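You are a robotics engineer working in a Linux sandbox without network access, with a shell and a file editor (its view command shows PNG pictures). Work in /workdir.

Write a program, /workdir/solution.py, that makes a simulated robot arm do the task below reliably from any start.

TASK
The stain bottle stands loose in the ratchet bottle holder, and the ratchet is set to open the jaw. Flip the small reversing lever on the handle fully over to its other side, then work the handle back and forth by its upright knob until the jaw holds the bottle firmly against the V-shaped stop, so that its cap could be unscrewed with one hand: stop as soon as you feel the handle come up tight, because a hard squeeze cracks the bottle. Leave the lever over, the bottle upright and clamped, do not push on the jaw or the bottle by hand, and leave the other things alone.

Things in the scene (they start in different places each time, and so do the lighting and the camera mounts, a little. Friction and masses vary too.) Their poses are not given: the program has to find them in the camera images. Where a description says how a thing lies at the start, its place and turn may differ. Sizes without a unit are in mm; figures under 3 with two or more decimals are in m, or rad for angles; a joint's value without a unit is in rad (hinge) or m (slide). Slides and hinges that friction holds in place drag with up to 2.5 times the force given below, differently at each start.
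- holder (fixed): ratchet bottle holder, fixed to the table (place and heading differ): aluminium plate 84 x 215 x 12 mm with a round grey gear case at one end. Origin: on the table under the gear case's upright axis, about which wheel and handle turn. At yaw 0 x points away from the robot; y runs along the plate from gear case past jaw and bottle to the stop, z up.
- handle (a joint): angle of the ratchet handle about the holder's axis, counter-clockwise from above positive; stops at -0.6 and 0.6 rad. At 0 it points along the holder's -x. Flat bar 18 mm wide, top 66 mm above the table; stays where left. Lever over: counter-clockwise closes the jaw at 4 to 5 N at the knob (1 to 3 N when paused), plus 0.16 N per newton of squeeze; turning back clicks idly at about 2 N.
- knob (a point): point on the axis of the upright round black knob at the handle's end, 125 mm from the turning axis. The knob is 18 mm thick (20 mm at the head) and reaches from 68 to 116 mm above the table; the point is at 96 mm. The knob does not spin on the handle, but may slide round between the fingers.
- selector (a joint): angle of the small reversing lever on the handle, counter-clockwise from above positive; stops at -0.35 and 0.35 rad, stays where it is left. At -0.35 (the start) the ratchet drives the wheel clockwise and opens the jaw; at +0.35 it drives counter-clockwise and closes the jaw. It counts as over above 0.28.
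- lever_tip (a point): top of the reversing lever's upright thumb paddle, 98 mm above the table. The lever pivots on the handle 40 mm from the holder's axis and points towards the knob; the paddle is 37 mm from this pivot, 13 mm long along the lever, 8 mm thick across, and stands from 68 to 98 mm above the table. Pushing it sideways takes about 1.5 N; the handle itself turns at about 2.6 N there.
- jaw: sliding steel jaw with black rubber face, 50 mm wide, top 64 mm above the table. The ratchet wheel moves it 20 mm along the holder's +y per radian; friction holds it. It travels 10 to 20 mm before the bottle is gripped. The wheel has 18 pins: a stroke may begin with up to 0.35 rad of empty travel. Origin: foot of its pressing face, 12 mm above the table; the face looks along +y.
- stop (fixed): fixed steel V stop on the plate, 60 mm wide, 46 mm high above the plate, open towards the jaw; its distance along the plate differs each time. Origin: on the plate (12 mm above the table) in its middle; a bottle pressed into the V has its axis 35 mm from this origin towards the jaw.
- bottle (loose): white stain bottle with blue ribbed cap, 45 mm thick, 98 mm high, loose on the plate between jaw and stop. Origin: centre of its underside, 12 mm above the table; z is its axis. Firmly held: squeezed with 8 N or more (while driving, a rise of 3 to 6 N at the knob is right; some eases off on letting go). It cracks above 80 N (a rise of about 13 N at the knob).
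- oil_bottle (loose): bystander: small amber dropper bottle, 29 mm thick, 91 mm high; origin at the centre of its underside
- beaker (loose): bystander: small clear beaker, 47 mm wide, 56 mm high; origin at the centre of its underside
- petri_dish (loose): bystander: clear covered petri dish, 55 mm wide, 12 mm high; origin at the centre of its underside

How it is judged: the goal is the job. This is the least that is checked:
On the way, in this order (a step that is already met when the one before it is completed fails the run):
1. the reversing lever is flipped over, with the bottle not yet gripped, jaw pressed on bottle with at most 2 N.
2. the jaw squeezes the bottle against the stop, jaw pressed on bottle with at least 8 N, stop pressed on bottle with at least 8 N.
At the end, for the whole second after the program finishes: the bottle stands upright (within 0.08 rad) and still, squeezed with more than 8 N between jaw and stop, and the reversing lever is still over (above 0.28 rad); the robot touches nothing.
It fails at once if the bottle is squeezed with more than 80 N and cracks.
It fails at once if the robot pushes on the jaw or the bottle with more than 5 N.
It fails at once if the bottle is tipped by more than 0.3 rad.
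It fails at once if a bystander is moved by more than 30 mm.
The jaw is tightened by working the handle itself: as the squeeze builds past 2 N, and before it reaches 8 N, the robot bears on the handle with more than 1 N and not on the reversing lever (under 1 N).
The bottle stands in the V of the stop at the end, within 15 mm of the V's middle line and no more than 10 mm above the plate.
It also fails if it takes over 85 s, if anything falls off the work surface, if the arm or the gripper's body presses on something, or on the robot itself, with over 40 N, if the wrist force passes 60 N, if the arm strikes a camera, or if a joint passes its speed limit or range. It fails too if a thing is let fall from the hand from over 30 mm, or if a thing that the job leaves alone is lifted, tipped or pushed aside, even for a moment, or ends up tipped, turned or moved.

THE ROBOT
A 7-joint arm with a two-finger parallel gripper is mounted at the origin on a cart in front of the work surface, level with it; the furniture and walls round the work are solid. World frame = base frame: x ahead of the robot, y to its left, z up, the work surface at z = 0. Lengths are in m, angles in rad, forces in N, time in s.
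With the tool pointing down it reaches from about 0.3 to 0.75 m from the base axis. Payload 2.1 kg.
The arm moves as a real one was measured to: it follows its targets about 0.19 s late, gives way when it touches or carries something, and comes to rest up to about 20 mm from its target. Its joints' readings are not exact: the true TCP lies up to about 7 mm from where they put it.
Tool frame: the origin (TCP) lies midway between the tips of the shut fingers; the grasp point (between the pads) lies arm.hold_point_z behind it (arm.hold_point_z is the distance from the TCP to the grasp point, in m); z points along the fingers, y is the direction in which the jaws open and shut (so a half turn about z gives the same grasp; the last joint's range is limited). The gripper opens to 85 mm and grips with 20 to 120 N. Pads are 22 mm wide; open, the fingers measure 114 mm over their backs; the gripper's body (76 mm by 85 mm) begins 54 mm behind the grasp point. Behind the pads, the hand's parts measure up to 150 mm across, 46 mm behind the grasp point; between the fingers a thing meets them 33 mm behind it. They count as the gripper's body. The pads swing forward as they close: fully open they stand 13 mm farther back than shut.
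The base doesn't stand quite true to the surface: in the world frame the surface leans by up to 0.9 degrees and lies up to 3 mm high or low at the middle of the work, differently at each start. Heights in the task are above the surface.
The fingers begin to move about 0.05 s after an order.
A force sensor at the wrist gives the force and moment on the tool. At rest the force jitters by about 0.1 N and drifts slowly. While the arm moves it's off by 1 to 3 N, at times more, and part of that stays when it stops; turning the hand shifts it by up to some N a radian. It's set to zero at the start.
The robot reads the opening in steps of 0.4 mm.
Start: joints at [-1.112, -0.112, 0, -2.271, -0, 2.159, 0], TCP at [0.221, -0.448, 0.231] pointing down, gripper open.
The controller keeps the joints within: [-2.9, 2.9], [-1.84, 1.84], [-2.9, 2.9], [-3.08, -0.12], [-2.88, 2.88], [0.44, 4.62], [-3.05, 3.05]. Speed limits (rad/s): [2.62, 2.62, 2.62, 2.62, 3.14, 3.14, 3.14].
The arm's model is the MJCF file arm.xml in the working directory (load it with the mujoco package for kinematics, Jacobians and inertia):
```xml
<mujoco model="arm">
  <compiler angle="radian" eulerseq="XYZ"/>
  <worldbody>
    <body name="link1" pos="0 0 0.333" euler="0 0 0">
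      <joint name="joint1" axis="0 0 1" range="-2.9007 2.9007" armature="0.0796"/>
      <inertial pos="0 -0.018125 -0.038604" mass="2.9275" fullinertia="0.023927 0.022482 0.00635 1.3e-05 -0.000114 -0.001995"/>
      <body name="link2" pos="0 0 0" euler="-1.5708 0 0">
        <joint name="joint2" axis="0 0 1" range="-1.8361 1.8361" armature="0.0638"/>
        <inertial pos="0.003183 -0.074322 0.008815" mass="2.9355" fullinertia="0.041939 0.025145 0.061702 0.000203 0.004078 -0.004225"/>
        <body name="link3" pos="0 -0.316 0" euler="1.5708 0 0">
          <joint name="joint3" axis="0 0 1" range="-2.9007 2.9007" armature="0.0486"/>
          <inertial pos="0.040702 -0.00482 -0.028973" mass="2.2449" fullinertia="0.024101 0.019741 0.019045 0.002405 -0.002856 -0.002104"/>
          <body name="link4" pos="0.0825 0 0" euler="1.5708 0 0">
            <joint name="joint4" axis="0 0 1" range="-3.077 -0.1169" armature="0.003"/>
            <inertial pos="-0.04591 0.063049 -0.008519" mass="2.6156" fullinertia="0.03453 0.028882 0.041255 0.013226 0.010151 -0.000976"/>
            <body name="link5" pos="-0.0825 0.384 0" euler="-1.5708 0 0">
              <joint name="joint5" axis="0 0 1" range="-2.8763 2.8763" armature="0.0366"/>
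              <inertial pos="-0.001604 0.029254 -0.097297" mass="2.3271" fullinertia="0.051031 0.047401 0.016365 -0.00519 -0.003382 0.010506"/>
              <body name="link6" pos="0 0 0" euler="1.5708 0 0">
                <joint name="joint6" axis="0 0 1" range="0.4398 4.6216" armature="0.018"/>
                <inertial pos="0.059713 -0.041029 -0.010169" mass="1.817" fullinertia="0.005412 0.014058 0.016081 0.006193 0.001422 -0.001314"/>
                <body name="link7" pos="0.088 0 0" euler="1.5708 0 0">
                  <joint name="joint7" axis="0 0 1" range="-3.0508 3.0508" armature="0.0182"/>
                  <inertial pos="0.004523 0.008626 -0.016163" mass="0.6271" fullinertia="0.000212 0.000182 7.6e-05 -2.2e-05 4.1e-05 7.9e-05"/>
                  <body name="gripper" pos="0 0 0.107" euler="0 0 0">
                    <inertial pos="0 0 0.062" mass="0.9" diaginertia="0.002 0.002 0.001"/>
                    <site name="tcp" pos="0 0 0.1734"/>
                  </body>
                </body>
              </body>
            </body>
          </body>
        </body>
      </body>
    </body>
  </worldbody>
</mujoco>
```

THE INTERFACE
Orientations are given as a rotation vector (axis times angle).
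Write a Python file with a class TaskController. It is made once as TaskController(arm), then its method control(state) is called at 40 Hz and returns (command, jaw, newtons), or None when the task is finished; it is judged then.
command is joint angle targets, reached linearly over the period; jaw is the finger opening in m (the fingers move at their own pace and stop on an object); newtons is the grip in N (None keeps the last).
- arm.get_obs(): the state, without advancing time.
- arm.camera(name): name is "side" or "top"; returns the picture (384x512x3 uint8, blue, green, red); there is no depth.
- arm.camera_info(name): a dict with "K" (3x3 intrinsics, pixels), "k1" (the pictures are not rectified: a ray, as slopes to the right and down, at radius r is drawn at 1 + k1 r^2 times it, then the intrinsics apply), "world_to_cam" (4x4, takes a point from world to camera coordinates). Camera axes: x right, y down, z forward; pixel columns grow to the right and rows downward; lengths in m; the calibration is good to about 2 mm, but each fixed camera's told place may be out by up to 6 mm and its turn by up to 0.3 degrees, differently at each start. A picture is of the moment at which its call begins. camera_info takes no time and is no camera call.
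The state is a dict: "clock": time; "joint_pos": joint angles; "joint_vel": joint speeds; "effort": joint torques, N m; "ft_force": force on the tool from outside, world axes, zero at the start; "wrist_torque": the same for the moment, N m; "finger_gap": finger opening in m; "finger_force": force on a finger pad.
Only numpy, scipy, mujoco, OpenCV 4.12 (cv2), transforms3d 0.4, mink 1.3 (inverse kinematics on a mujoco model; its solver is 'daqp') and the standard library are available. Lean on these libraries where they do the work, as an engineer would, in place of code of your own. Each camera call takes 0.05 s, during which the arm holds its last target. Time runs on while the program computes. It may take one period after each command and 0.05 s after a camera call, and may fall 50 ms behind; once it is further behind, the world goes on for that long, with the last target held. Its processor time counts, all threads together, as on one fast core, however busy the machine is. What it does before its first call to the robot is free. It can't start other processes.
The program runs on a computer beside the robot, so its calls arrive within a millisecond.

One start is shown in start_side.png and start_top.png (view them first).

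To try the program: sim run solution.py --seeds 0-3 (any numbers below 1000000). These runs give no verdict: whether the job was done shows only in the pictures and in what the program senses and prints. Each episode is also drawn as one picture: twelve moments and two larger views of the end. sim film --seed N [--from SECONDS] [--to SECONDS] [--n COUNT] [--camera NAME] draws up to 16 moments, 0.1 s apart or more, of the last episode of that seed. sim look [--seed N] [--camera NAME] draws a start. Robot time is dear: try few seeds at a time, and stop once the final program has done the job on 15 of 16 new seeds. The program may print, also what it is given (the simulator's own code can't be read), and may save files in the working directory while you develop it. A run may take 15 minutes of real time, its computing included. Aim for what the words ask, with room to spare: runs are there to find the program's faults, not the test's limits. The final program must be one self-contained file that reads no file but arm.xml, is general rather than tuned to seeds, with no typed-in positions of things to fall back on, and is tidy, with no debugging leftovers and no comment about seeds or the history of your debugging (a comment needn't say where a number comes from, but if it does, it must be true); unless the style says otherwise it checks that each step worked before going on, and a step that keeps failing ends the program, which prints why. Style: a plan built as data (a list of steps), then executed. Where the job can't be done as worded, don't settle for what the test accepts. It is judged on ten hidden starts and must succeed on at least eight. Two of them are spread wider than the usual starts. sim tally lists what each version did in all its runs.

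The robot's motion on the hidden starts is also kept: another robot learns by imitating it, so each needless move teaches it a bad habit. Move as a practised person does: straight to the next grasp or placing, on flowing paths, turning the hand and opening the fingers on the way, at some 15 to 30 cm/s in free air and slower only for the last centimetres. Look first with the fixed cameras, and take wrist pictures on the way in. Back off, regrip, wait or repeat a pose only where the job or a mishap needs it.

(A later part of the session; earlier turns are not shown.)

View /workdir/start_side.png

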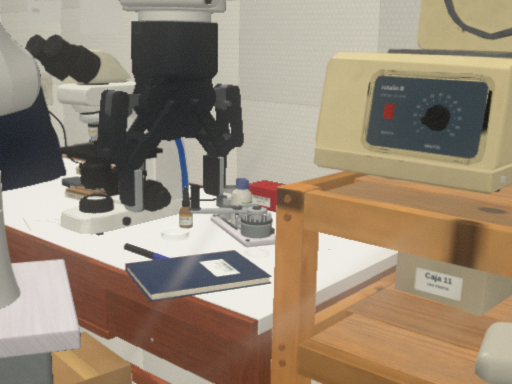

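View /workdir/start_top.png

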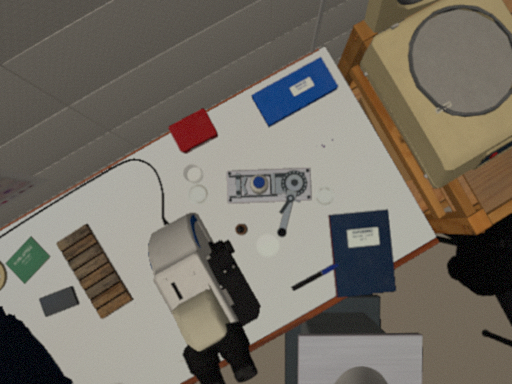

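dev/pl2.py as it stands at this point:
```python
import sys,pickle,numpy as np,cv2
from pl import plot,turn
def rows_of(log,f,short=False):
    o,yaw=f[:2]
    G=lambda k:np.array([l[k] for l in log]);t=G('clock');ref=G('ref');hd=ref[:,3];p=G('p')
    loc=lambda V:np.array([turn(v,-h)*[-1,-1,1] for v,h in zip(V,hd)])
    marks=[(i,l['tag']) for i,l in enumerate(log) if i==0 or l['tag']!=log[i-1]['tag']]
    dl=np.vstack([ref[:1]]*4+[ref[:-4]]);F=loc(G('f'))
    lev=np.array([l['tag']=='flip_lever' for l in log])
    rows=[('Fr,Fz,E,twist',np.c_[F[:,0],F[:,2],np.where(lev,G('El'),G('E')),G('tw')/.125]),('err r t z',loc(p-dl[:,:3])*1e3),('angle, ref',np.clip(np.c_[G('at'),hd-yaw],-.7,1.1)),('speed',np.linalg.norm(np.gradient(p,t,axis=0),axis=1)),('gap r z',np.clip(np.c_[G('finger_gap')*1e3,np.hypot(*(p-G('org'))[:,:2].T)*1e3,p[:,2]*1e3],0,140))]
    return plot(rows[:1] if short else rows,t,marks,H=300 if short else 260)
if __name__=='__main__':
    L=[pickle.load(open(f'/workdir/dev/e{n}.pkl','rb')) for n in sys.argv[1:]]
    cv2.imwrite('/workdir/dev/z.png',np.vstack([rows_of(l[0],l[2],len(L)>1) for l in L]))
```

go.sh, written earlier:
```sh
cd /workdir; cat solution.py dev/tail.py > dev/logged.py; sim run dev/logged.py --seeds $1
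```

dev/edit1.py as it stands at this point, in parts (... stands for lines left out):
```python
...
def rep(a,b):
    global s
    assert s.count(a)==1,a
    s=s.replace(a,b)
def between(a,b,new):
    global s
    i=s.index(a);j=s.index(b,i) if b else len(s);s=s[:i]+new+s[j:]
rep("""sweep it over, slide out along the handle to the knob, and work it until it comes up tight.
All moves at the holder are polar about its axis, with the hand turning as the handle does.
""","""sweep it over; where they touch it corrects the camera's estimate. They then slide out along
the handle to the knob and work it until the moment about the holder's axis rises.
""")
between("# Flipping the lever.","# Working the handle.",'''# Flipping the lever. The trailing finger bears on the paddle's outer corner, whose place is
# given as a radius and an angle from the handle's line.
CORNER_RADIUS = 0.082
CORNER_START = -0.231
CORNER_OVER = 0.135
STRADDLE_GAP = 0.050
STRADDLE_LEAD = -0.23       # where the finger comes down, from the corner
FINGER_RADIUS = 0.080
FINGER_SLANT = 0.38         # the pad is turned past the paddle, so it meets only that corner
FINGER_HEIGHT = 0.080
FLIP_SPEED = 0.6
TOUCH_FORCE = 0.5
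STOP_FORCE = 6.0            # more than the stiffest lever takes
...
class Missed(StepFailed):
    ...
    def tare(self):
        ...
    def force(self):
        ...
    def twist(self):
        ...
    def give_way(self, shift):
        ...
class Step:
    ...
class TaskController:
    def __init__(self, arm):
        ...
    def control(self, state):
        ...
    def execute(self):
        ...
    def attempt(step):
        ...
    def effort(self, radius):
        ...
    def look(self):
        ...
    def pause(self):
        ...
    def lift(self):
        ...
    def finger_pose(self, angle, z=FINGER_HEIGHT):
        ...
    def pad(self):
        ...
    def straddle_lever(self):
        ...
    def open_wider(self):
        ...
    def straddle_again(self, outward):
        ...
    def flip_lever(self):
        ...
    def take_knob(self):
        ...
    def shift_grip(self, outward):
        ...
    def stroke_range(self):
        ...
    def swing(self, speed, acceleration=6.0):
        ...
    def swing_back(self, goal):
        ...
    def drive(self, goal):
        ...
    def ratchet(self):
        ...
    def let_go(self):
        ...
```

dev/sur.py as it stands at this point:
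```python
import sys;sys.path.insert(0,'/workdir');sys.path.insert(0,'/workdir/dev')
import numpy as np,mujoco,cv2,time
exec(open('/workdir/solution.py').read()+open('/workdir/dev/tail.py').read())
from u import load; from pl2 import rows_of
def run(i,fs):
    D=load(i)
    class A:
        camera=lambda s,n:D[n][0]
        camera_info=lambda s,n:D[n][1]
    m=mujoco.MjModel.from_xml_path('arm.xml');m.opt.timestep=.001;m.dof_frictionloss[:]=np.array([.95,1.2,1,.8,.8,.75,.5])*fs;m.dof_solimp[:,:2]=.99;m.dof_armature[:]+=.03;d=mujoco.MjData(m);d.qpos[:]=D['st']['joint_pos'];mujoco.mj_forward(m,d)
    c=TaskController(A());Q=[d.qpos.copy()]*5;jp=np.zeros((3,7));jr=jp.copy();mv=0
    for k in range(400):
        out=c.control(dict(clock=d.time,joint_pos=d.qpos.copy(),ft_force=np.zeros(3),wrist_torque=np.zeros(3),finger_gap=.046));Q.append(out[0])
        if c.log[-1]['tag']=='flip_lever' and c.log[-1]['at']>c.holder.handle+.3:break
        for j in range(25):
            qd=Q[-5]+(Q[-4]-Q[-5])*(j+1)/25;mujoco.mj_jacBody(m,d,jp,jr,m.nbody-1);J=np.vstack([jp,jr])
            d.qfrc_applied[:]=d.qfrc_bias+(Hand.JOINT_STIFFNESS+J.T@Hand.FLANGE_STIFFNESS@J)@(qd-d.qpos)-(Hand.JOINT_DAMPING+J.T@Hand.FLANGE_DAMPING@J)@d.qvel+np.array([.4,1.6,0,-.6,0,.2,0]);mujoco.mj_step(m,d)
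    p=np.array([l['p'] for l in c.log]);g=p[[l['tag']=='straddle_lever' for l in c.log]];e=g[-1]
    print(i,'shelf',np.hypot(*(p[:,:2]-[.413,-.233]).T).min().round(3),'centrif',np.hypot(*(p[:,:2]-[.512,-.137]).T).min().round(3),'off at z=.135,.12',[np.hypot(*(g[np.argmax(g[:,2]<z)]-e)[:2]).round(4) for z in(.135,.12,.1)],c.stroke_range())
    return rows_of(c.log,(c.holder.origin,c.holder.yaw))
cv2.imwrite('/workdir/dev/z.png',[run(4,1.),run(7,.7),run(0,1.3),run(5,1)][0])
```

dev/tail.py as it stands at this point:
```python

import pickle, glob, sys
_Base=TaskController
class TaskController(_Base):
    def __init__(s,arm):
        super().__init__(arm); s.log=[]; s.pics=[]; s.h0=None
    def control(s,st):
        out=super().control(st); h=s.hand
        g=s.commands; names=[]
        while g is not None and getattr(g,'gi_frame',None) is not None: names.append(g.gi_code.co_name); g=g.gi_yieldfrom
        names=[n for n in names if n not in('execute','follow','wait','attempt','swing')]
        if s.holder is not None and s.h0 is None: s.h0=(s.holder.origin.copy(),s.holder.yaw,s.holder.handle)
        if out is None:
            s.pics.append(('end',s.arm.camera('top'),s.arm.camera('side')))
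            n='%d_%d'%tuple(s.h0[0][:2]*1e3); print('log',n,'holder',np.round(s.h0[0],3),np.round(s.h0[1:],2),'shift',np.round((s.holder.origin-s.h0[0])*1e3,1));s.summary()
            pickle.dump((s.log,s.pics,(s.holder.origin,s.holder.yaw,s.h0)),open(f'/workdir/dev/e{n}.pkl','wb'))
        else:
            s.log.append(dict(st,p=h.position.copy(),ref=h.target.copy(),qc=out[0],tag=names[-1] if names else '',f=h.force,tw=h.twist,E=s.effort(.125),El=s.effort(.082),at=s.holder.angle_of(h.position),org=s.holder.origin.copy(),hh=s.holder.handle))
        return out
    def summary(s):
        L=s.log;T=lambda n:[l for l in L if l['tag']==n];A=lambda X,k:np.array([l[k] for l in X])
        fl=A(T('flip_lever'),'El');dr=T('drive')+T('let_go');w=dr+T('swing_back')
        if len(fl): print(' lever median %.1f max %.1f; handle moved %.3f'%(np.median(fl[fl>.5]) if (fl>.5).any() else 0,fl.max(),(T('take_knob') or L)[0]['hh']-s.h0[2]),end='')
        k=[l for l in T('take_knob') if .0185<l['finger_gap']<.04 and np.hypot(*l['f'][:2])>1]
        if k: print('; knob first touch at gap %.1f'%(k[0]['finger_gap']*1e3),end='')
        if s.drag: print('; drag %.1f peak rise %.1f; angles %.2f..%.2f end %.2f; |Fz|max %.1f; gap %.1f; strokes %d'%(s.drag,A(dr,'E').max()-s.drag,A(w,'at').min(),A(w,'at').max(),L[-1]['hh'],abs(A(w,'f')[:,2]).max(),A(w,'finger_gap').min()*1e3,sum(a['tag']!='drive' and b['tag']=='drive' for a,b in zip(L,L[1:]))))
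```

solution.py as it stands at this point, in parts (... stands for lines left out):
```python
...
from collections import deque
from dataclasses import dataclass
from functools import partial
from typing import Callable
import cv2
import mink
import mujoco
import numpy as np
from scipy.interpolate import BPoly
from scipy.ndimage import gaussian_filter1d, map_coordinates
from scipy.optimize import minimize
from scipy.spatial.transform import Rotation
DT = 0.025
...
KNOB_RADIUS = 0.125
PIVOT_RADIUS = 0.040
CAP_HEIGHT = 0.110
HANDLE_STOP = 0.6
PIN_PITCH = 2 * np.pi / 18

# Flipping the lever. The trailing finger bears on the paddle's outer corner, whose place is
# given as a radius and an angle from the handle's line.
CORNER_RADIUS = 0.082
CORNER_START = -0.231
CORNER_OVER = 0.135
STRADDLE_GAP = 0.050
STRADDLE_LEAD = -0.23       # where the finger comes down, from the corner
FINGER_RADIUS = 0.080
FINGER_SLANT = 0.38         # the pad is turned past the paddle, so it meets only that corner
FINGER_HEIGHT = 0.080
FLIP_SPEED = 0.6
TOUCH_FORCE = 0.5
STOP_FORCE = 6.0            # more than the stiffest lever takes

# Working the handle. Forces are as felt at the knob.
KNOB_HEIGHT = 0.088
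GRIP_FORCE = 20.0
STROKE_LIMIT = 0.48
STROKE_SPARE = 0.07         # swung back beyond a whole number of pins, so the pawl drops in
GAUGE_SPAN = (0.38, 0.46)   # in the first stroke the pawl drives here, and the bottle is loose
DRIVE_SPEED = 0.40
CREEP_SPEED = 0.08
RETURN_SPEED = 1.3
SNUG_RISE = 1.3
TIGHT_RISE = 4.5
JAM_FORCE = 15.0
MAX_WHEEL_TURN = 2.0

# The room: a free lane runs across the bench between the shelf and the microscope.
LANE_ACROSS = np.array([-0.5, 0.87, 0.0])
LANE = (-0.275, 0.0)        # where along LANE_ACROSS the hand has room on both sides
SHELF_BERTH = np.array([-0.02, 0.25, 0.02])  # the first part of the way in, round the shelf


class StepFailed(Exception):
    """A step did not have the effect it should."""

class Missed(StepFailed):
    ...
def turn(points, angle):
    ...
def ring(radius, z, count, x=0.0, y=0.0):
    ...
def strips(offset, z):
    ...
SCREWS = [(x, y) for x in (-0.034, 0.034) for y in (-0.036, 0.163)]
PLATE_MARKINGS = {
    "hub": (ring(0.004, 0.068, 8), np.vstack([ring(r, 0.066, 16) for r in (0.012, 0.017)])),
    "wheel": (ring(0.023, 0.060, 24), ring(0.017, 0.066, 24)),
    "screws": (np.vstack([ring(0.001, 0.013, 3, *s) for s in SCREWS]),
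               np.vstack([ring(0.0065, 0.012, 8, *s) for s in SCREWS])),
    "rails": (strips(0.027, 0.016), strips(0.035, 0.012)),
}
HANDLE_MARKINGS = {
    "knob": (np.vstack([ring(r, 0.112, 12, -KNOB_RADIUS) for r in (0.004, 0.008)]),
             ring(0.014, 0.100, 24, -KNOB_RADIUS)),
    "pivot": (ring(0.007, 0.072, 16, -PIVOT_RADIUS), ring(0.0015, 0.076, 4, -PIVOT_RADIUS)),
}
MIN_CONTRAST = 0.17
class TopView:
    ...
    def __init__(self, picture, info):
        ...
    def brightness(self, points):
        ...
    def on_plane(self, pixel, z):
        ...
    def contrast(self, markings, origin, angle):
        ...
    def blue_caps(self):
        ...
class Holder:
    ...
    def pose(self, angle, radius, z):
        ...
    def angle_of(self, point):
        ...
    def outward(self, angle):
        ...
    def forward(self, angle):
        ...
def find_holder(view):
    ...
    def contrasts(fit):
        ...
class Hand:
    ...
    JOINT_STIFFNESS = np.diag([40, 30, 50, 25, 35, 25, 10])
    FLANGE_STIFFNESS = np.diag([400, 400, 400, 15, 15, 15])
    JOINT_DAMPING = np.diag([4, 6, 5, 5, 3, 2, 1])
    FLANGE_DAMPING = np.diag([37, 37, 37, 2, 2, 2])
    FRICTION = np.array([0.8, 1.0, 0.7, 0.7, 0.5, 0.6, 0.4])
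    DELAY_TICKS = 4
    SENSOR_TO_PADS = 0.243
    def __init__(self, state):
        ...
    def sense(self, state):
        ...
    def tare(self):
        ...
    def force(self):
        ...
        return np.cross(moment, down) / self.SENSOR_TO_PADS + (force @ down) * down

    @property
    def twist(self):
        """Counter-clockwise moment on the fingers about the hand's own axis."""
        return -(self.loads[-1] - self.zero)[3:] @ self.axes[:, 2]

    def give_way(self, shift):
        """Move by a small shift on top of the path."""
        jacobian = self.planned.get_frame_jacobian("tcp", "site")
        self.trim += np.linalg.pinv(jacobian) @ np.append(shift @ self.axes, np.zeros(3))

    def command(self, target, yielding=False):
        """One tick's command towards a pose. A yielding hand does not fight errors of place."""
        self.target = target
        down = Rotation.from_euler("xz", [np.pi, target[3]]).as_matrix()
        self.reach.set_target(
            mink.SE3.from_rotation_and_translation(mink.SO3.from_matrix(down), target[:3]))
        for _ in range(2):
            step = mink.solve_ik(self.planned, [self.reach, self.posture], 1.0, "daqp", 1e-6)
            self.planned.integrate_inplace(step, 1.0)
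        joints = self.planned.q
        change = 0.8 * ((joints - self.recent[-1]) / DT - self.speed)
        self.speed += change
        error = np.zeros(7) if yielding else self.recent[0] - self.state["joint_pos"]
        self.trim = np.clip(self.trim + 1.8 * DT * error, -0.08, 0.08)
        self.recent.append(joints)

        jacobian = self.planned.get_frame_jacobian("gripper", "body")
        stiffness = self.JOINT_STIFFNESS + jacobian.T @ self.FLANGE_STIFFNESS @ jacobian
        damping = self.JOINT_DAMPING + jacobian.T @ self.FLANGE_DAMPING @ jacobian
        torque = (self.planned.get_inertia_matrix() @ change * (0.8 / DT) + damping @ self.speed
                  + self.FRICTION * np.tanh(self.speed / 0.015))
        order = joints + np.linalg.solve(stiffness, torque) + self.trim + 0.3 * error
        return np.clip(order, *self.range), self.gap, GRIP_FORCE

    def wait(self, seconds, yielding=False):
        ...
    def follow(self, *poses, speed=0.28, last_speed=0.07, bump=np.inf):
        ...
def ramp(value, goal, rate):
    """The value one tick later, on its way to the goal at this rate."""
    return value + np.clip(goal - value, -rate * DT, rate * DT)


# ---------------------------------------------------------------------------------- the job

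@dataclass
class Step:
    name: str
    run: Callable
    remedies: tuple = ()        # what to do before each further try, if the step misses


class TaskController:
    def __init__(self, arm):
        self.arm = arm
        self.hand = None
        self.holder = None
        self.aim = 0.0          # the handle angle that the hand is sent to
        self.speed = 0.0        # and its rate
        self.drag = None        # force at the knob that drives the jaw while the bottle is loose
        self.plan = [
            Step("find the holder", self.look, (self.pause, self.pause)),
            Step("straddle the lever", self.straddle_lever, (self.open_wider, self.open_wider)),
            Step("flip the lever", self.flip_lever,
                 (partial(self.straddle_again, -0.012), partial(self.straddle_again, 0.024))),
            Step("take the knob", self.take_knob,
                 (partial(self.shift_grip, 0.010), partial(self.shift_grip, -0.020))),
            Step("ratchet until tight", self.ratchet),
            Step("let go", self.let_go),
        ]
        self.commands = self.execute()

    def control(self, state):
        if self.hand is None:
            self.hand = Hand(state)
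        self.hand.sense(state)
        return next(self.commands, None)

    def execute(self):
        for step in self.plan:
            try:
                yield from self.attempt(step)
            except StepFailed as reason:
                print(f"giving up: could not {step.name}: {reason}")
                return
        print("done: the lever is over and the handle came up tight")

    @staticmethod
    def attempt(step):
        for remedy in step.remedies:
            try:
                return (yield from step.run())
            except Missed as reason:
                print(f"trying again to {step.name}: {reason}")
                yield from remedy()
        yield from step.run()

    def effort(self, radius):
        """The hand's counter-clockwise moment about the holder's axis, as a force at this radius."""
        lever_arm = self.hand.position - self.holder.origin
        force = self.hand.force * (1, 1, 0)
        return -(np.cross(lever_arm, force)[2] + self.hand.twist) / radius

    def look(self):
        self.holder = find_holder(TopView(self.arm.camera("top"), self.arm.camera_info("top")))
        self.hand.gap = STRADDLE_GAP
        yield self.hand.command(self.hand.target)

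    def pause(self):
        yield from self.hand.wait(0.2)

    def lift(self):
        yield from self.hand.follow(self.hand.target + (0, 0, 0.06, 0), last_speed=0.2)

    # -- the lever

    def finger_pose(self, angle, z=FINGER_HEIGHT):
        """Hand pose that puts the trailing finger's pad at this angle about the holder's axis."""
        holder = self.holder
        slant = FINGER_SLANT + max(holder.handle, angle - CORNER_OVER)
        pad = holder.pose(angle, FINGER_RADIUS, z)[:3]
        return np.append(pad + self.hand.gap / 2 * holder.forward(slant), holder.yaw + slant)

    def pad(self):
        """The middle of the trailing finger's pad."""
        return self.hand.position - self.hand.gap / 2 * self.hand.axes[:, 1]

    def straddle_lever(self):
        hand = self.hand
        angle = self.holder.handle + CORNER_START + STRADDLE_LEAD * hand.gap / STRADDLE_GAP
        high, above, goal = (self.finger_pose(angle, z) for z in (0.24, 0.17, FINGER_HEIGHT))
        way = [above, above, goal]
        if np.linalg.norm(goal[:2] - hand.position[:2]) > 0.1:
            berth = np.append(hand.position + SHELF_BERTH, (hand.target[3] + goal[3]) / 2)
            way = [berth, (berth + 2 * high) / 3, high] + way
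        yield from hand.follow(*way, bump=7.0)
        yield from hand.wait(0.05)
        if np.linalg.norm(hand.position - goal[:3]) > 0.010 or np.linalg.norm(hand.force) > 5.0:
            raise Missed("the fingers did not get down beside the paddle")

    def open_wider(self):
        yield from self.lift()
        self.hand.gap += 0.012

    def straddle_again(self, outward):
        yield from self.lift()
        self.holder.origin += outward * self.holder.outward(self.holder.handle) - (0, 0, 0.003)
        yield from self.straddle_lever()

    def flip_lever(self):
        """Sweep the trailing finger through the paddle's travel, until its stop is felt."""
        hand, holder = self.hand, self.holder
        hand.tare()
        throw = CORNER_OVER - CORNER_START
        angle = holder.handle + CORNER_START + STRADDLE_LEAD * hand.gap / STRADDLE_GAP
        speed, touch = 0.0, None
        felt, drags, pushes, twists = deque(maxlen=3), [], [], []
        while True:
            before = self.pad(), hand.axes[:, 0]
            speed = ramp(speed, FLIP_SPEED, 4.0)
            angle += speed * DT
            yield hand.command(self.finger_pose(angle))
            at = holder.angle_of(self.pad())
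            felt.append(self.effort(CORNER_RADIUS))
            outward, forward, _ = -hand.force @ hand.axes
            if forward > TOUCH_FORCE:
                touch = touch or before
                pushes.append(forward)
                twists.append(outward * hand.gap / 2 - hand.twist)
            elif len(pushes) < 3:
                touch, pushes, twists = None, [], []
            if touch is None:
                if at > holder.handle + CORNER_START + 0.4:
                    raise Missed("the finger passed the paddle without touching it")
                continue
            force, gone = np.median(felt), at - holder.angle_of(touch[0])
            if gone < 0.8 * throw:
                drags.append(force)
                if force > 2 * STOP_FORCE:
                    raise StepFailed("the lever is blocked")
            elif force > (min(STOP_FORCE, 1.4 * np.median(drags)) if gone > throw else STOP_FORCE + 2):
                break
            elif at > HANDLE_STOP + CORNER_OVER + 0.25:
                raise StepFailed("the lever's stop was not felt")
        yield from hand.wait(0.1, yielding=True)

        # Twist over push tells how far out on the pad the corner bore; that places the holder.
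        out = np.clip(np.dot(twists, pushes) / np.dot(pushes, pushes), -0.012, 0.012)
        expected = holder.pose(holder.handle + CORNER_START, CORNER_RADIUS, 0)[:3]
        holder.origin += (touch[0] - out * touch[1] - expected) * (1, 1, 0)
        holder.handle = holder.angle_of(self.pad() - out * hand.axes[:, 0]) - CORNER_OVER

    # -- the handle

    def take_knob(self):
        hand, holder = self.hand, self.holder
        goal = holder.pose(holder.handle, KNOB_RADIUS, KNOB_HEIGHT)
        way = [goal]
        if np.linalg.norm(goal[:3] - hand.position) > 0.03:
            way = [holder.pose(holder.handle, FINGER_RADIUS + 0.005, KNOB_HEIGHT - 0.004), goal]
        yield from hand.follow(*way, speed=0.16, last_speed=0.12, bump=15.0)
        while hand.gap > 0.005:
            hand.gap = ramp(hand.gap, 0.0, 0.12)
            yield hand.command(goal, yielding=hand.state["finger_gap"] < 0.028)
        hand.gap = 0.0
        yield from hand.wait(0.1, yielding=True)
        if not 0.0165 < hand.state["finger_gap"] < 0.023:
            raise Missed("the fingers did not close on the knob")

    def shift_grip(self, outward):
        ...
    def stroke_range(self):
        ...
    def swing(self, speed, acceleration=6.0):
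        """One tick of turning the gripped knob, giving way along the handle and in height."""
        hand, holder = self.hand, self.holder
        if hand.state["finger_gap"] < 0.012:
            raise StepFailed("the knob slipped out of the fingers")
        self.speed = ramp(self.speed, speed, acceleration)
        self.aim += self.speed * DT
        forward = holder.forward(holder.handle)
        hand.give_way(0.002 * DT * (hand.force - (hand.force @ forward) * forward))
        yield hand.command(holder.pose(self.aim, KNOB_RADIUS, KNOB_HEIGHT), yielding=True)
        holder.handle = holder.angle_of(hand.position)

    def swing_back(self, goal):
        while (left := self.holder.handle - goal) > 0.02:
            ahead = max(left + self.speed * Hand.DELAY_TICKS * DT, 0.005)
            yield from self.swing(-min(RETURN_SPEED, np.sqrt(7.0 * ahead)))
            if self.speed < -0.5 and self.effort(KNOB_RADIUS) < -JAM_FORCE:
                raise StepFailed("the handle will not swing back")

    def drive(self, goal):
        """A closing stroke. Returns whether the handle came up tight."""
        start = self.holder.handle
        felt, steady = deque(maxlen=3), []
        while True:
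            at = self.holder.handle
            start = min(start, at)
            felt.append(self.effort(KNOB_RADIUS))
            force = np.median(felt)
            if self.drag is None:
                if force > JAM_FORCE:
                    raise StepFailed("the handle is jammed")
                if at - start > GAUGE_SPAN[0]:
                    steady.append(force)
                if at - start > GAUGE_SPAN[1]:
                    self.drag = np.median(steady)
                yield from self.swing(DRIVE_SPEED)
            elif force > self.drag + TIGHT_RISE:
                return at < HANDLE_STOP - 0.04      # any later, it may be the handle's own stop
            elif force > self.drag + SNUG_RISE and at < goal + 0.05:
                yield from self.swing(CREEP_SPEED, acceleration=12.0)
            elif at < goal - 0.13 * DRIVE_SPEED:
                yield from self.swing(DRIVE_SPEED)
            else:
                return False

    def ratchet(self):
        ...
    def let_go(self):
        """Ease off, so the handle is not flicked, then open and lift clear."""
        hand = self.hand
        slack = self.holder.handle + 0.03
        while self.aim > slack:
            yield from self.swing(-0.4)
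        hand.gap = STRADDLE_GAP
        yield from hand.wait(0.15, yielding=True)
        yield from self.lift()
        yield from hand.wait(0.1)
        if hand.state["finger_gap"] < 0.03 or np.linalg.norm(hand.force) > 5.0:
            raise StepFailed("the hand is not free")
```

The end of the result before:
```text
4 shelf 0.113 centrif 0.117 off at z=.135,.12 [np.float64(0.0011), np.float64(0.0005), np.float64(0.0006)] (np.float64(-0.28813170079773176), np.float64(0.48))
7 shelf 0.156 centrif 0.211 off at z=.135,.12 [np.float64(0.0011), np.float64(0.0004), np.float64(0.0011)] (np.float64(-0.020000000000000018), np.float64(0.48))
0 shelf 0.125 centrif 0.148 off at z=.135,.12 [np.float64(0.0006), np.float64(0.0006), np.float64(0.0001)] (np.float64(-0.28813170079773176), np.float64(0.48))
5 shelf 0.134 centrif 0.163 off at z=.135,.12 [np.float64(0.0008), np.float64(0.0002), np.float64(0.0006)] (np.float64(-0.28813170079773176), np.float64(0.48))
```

```bash
cd /workdir; sed -i 's/LANE = (-0.275, 0.0) /LANE = (-0.275, 0.01)/' solution.py; sh dev/go.sh 3-5
```

```text
seed 3: ran (15.1 s, 0.23 s of it while the program computed)
  peaks (forces smoothed over 0.04 s; joint_speed as a share of its limit): {'wrist_N': 8.66, 'joint_speed': 0.54}
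  printed:
    done: the lever is over and the handle came up tight
    log 570_89 holder [0.571 0.09  0.   ] [-0.13  0.08] shift [2.9 2.1 0. ]
     lever median 2.0 max 5.1; handle moved 0.029; knob first touch at gap 21.1; drag 6.9 peak rise 4.9; angles -0.30..0.48 end 0.09; |Fz|max 5.5; gap 17.7; strokes 2
seed 4: ran (14.46 s, 0.21 s of it while the program computed)
  peaks (forces smoothed over 0.04 s; joint_speed as a share of its limit): {'wrist_N': 7.19, 'joint_speed': 0.6}
  printed:
    done: the lever is over and the handle came up tight
    log 557_116 holder [0.557 0.117 0.   ] [0.46 0.16] shift [10.  -6.7  0. ]
     lever median 2.4 max 5.8; handle moved 0.035; knob first touch at gap 21.1; drag 6.5 peak rise 5.1; angles -0.30..0.48 end -0.11; |Fz|max 5.8; gap 17.7; strokes 2
seed 5: ran (15.75 s, 0.23 s of it while the program computed)
  peaks (forces smoothed over 0.04 s; joint_speed as a share of its limit): {'wrist_N': 8.24, 'joint_speed': 0.55}
  printed:
    done: the lever is over and the handle came up tight
    log 626_55 holder [0.627 0.056 0.   ] [0.12 0.1 ] shift [ 2.5 -7.8  0. ]
     lever median 4.2 max 6.8; handle moved 0.057; knob first touch at gap 24.1; drag 7.8 peak rise 5.1; angles -0.33..0.45 end 0.26; |Fz|max 8.4; gap 17.7; strokes 2
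seed 3 drawn, picture: /workdir/pics/film_17_3.png
seed 4 drawn, picture: /workdir/pics/film_17_4.png
seed 5 drawn, picture: /workdir/pics/film_17_5.png
3 run
```

```bash
cd /workdir/dev; python pl2.py 626_55; cp z.png z2.png; python pl2.py 570_89 557_116 626_55
```

View /workdir/dev/z.png

View /workdir/dev/z2.png

View /workdir/pics/film_17_5.png

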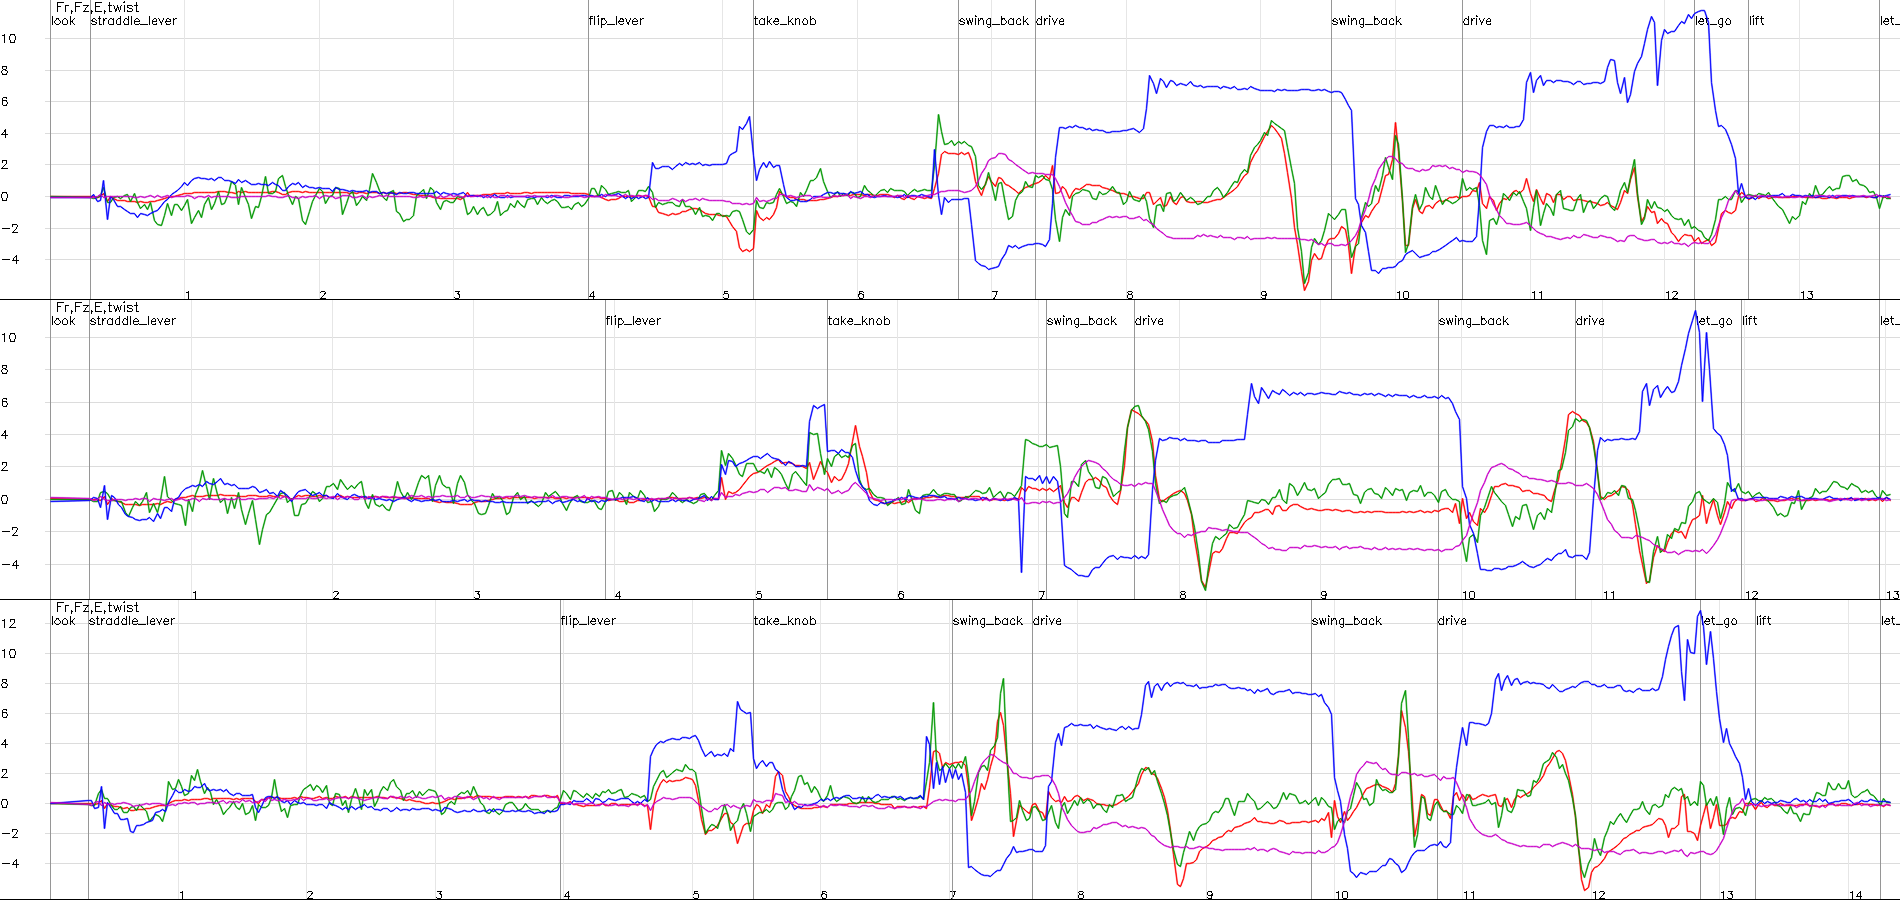

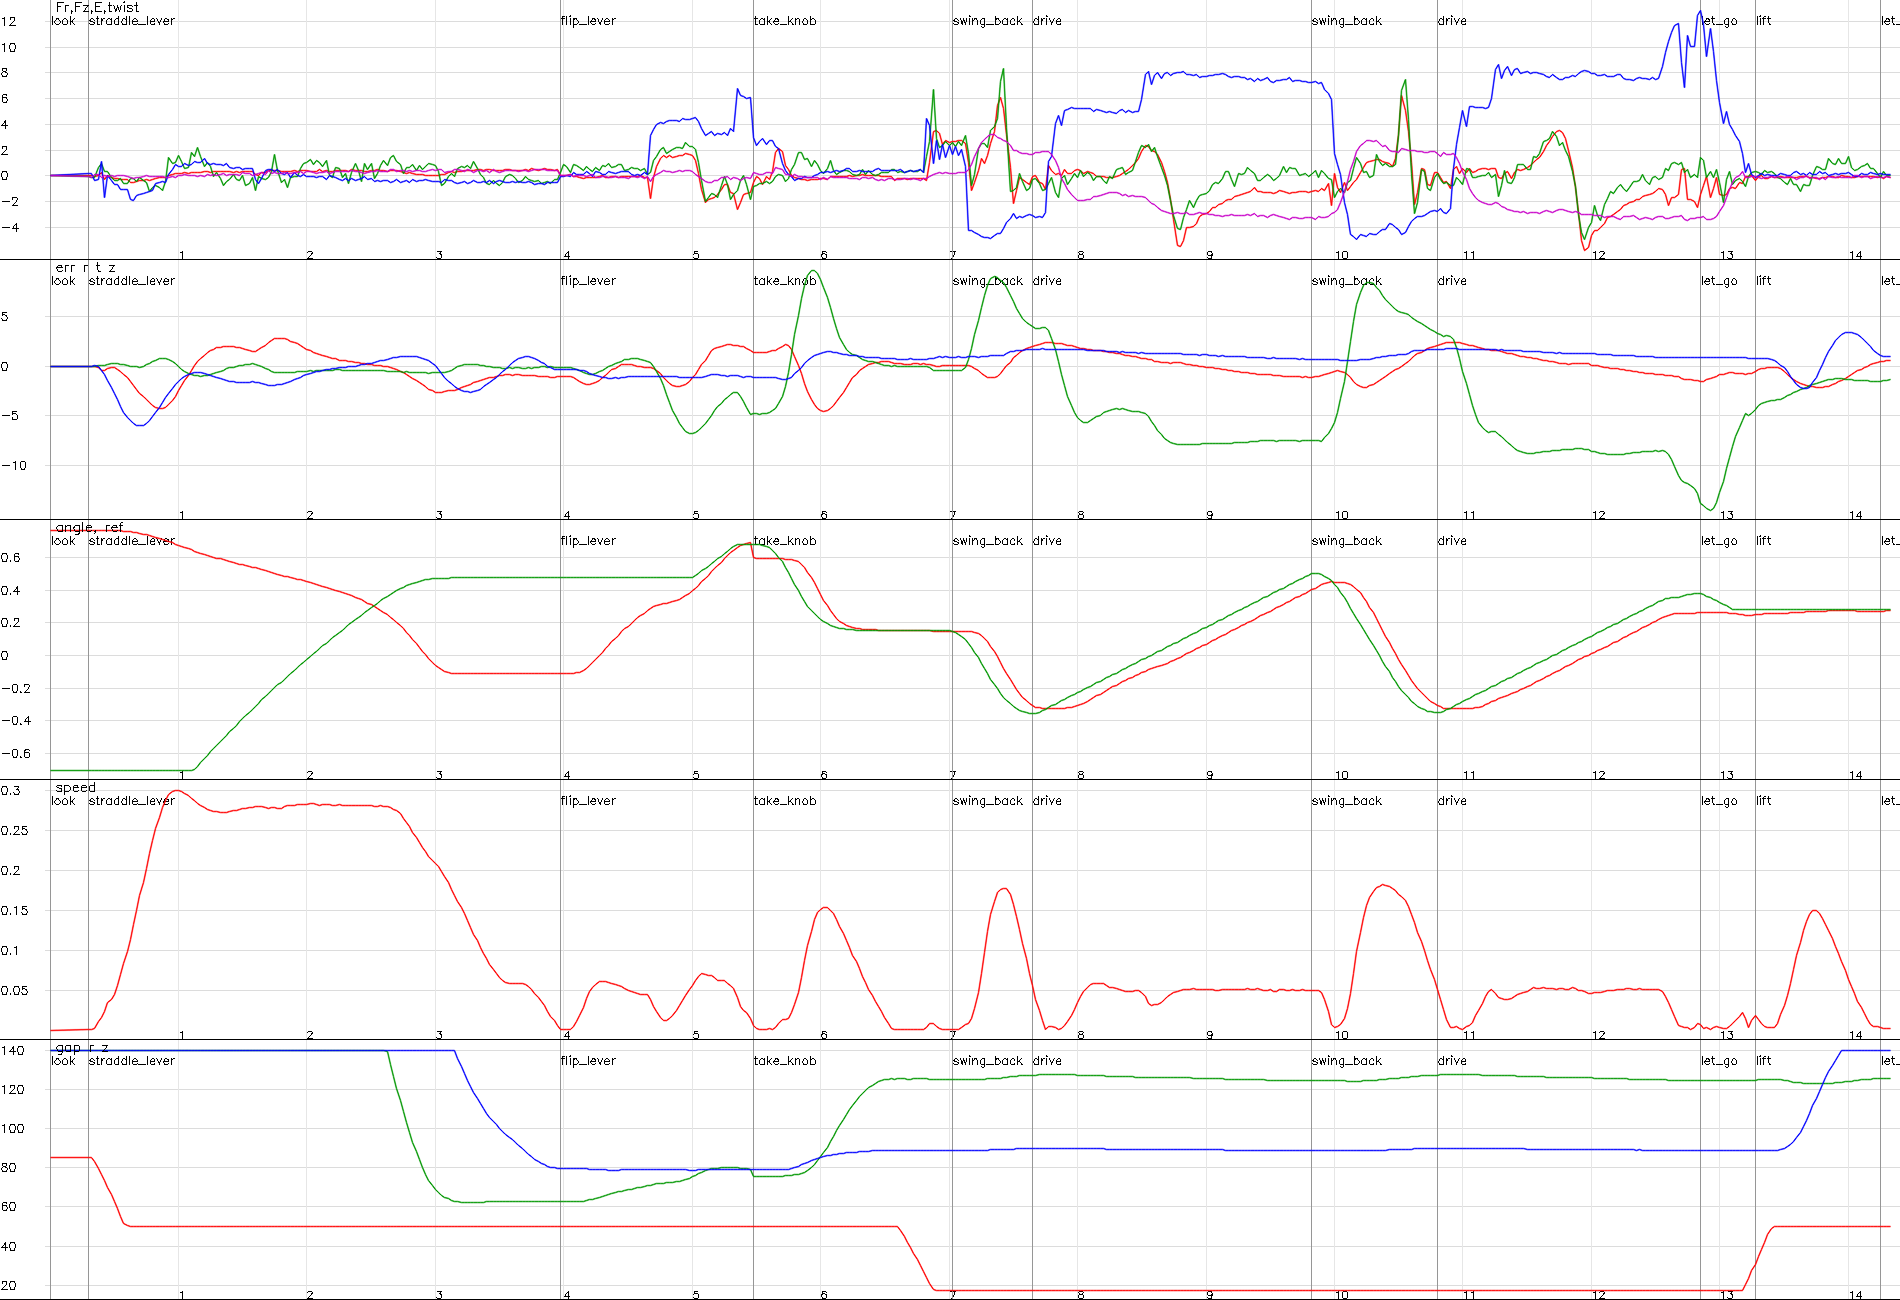

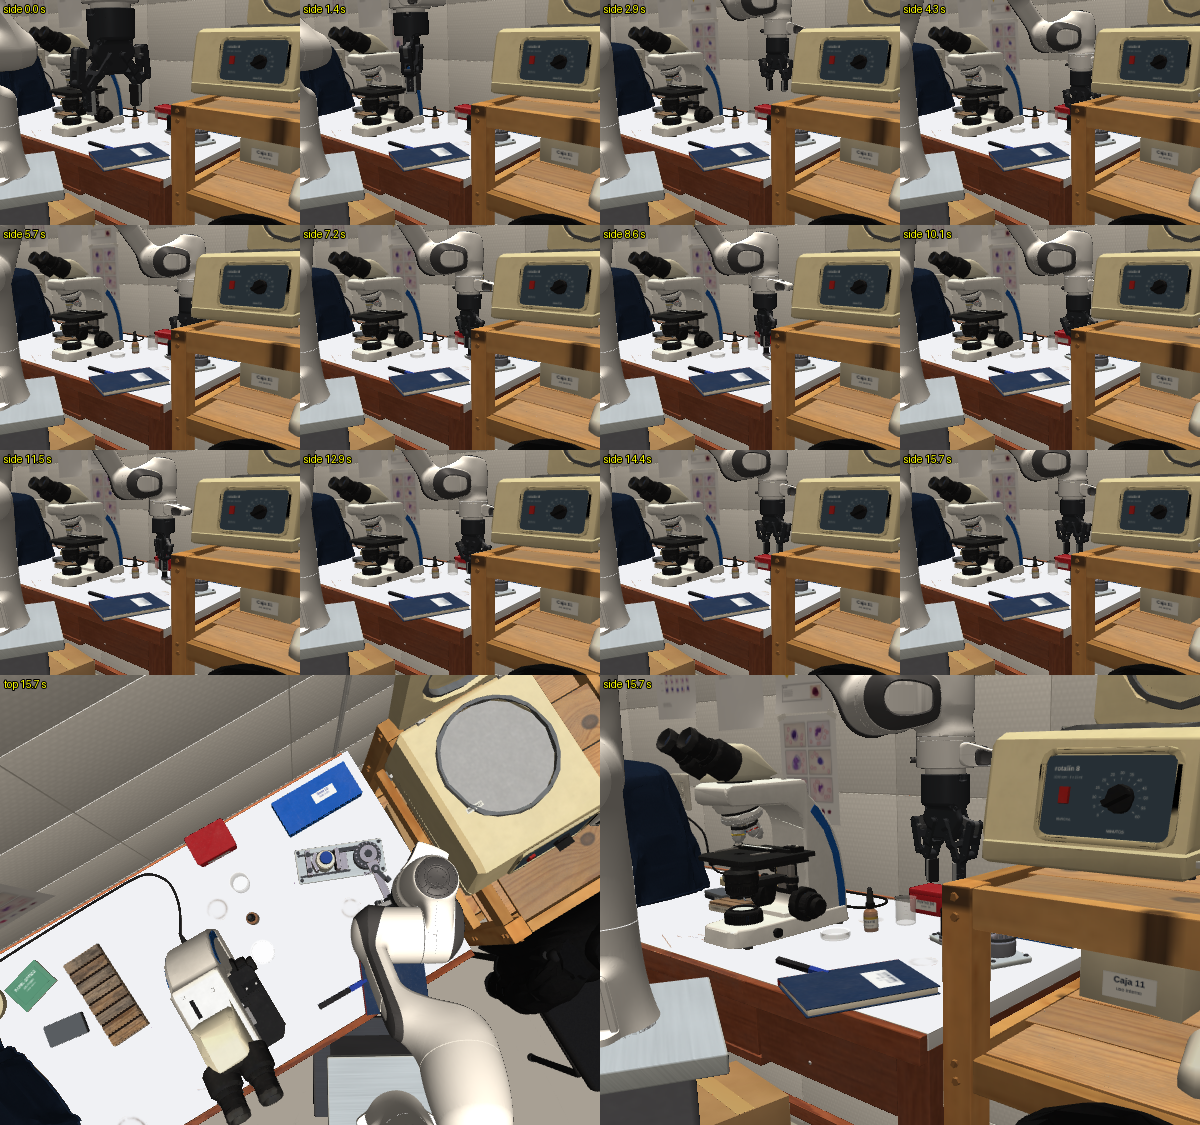

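```bash
cd /workdir; cat > dev/edit2.py <<'E'
exec(open('dev/edit1.py').read().split('rep("""sweep')[0])
rep("CORNER_OVER = 0.135\n","CORNER_OVER = 0.135\nCORNER_BEARINGS = (-0.44, 0.26)     # the same two places, seen from the lever's pivot\n")
rep("STOP_FORCE = 6.0            # more than the stiffest lever takes\n","STOP_FORCE = 5.0            # more than the stiffest lever takes\nBLOCKED_FORCE = 12.0\n")
between("    def flip_lever","    # -- the handle",'''    def flip_lever(self):
        """Sweep the trailing finger through the paddle's travel, until its stop is felt."""
        hand, holder = self.hand, self.holder
        hand.tare()
        self.aim, self.speed = self.straddle_angle(), 0.0
        touch, inward = yield from self.meet_paddle()
        felt, drags, pushes, twists = deque(maxlen=3), [], [], []
        while True:
            yield self.sweep(yielding=True)
            outward, push, _ = -hand.force @ hand.axes
            pushes.append(push)
            twists.append(outward * hand.gap / 2 - hand.twist)
            gone = holder.angle_of(self.pad()) - holder.angle_of(touch)
            share = gone / (CORNER_OVER - CORNER_START)
            # The force square to the lever is steady while it swings, and steps up at its stop.
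            bearing = holder.handle + np.interp(share, (0, 1), CORNER_BEARINGS)
            felt.append(-hand.force @ holder.forward(bearing + max(0, gone + CORNER_START - CORNER_OVER)))
            force = np.median(felt)
            if share < 0.7:
                drags.append(force)
                if force > BLOCKED_FORCE:
                    raise StepFailed("the lever is blocked")
            elif force > STOP_FORCE or (share > 0.95 and force > 1.4 * np.median(drags)):
                break
            elif holder.angle_of(self.pad()) > HANDLE_STOP + CORNER_OVER + 0.25:
                raise StepFailed("the lever's stop was not felt")
        yield from hand.wait(0.1, yielding=True)

        # Twist over push tells how far out on the pad the corner bore; that places the holder.
        out = np.clip(np.dot(twists, pushes) / np.dot(pushes, pushes), -0.012, 0.012)
        expected = holder.pose(holder.handle + CORNER_START, CORNER_RADIUS, 0)[:3]
        holder.origin += (touch - out * inward - expected) * (1, 1, 0)
        holder.handle = holder.angle_of(self.pad() - out * hand.axes[:, 0]) - CORNER_OVER

    def sweep(self, yielding=False):
        """One tick of the trailing finger's way round the holder's axis."""
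        self.speed = ramp(self.speed, FLIP_SPEED, 4.0)
        self.aim += self.speed * DT
        if yielding:
            self.hand.give_way(self.holder.forward(self.aim), 0.004)
        return self.hand.command(self.finger_pose(self.aim), yielding)

    def meet_paddle(self):
        """Sweep until the paddle is felt. Returns the pad's place and direction at first touch."""
        hand, holder = self.hand, self.holder
        pressed = 0
        while pressed < 3:
            if not pressed:
                last_free = self.pad(), hand.axes[:, 0]
            yield self.sweep()
            pressed = pressed + 1 if -hand.force @ hand.axes[:, 1] > TOUCH_FORCE else 0
            if holder.angle_of(self.pad()) > holder.handle + CORNER_START + 0.4:
                raise Missed("the finger passed the paddle without touching it")
        return last_free

''')
rep('''    def straddle_lever(self):
        hand = self.hand
        angle = self.holder.handle + CORNER_START + STRADDLE_LEAD * hand.gap / STRADDLE_GAP
''','''    def straddle_angle(self):
        return self.holder.handle + CORNER_START + STRADDLE_LEAD * self.hand.gap / STRADDLE_GAP

    def straddle_lever(self):
        hand, angle = self.hand, self.straddle_angle()
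''')
between("    def give_way","    def command",'''    def give_way(self, travel, ease):
        """Drift off the path, by `ease` m/s per newton, under force across the direction of travel."""
        shift = ease * DT * (self.force - (self.force @ travel) * travel)
        jacobian = self.planned.get_frame_jacobian("tcp", "site")
        self.trim += np.linalg.pinv(jacobian) @ np.append(shift @ self.axes, np.zeros(3))

''')
rep('''        forward = holder.forward(holder.handle)
        hand.give_way(0.002 * DT * (hand.force - (hand.force @ forward) * forward))
''','''        hand.give_way(holder.forward(holder.handle), 0.002)
''')
rep("self.aim = 0.0          # the handle angle that the hand is sent to","self.aim = 0.0          # the angle about the holder's axis that the hand is sent to")
rep('''                yield from self.swing(CREEP_SPEED, acceleration=12.0)
''','''                slower = np.interp(force - self.drag, (SNUG_RISE, TIGHT_RISE), (DRIVE_SPEED / 2, CREEP_SPEED))
                yield from self.swing(slower, acceleration=3.0)
''')
rep("SNUG_RISE = 1.3","SNUG_RISE = 1.2")
rep("yield from self.swing(-0.4)","yield from self.swing(-0.4, acceleration=3.0)")
rep('''    def effort(self, radius):
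        """The hand's counter-clockwise moment about the holder's axis, as a force at this radius."""''','''    def effort(self):
        """The hand's counter-clockwise moment about the holder's axis, as a force at the knob."""''')
rep("self.hand.twist) / radius","self.hand.twist) / KNOB_RADIUS")
s=s.replace("self.effort(KNOB_RADIUS)","self.effort()")
open('solution.py','w').write(s)
E
python dev/edit2.py
python - <<'E'
s=open('/workdir/dev/tail.py').read()
s=s.replace("E=s.effort(.125),El=s.effort(.082)","E=s.effort(),El=s.sq()").replace("'attempt','swing')","'attempt','swing','meet_paddle')")
s+='''    def sq(s):
        g=s.commands
        while g is not None and getattr(g,'gi_frame',None) is not None:
            if g.gi_code.co_name=='flip_lever': f=g.gi_frame.f_locals.get('felt'); return f[-1] if f else 0.
            g=g.gi_yieldfrom
        return 0.
'''
open('/workdir/dev/tail.py','w').write(s)
E
cat > dev/retain.py <<'E'

_B2=TaskController
class TaskController(_B2):
    def __init__(s,arm):
        super().__init__(arm); s.plan+= [Step('probe',s.probe)]
    def probe(s):
        yield from s.hand.wait(1.5)
        s.hand.gap=.05
        yield from s.hand.follow(s.hand.target-(0,0,.06,0))
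        yield from s.take_knob()
        s.aim=s.holder.handle; s.speed=0.
        yield from s.swing_back(s.holder.handle-.12)
        while s.effort()<s.drag+6 and s.holder.handle<.55: yield from s.swing(.1)
        yield from s.let_go()
E
cat solution.py dev/tail.py dev/retain.py > dev/logged.py; sim run dev/logged.py --seeds 0-2
```

```text
seed 0: ran (23.08 s, 0.21 s of it while the program computed)
  peaks (forces smoothed over 0.04 s; joint_speed as a share of its limit): {'wrist_N': 9.28, 'joint_speed': 0.53}
  printed:
    done: the lever is over and the handle came up tight
    log 580_49 holder [0.581 0.049 0.   ] [-0.5   0.13] shift [-3.6 -3.4  0. ]
     lever median 2.3 max 5.4; handle moved 0.062; knob first touch at gap 27.1; drag 6.2 peak rise 6.4; angles -0.30..0.48 end -0.05; |Fz|max 3.7; gap 17.7; strokes 2
seed 1: ran (22.72 s, 0.23 s of it while the program computed)
  peaks (forces smoothed over 0.04 s; joint_speed as a share of its limit): {'wrist_N': 9.46, 'joint_speed': 0.65}
  printed:
    done: the lever is over and the handle came up tight
    log 620_111 holder [0.621 0.112 0.   ] [ 0.27 -0.23] shift [  6.  -12.1   0. ]
     lever median 3.8 max 6.3; handle moved 0.062; knob first touch at gap 24.1; drag 6.4 peak rise 6.5; angles -0.29..0.48 end 0.02; |Fz|max 4.6; gap 17.7; strokes 2
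seed 2: ran (23.28 s, 0.21 s of it while the program computed)
  peaks (forces smoothed over 0.04 s; joint_speed as a share of its limit): {'wrist_N': 8.69, 'joint_speed': 0.53}
  printed:
    done: the lever is over and the handle came up tight
    log 613_116 holder [0.613 0.116 0.   ] [0.37 0.11] shift [-0.7 -7.2  0. ]
     lever median 1.9 max 5.1; handle moved 0.048; knob first touch at gap 27.1; drag 6.4 peak rise 6.4; angles -0.30..0.48 end 0.04; |Fz|max 6.4; gap 17.7; strokes 2
seed 0 drawn, picture: /workdir/pics/film_20_0.png
seed 1 drawn, picture: /workdir/pics/film_20_1.png
seed 2 drawn, picture: /workdir/pics/film_20_2.png
3 run
```

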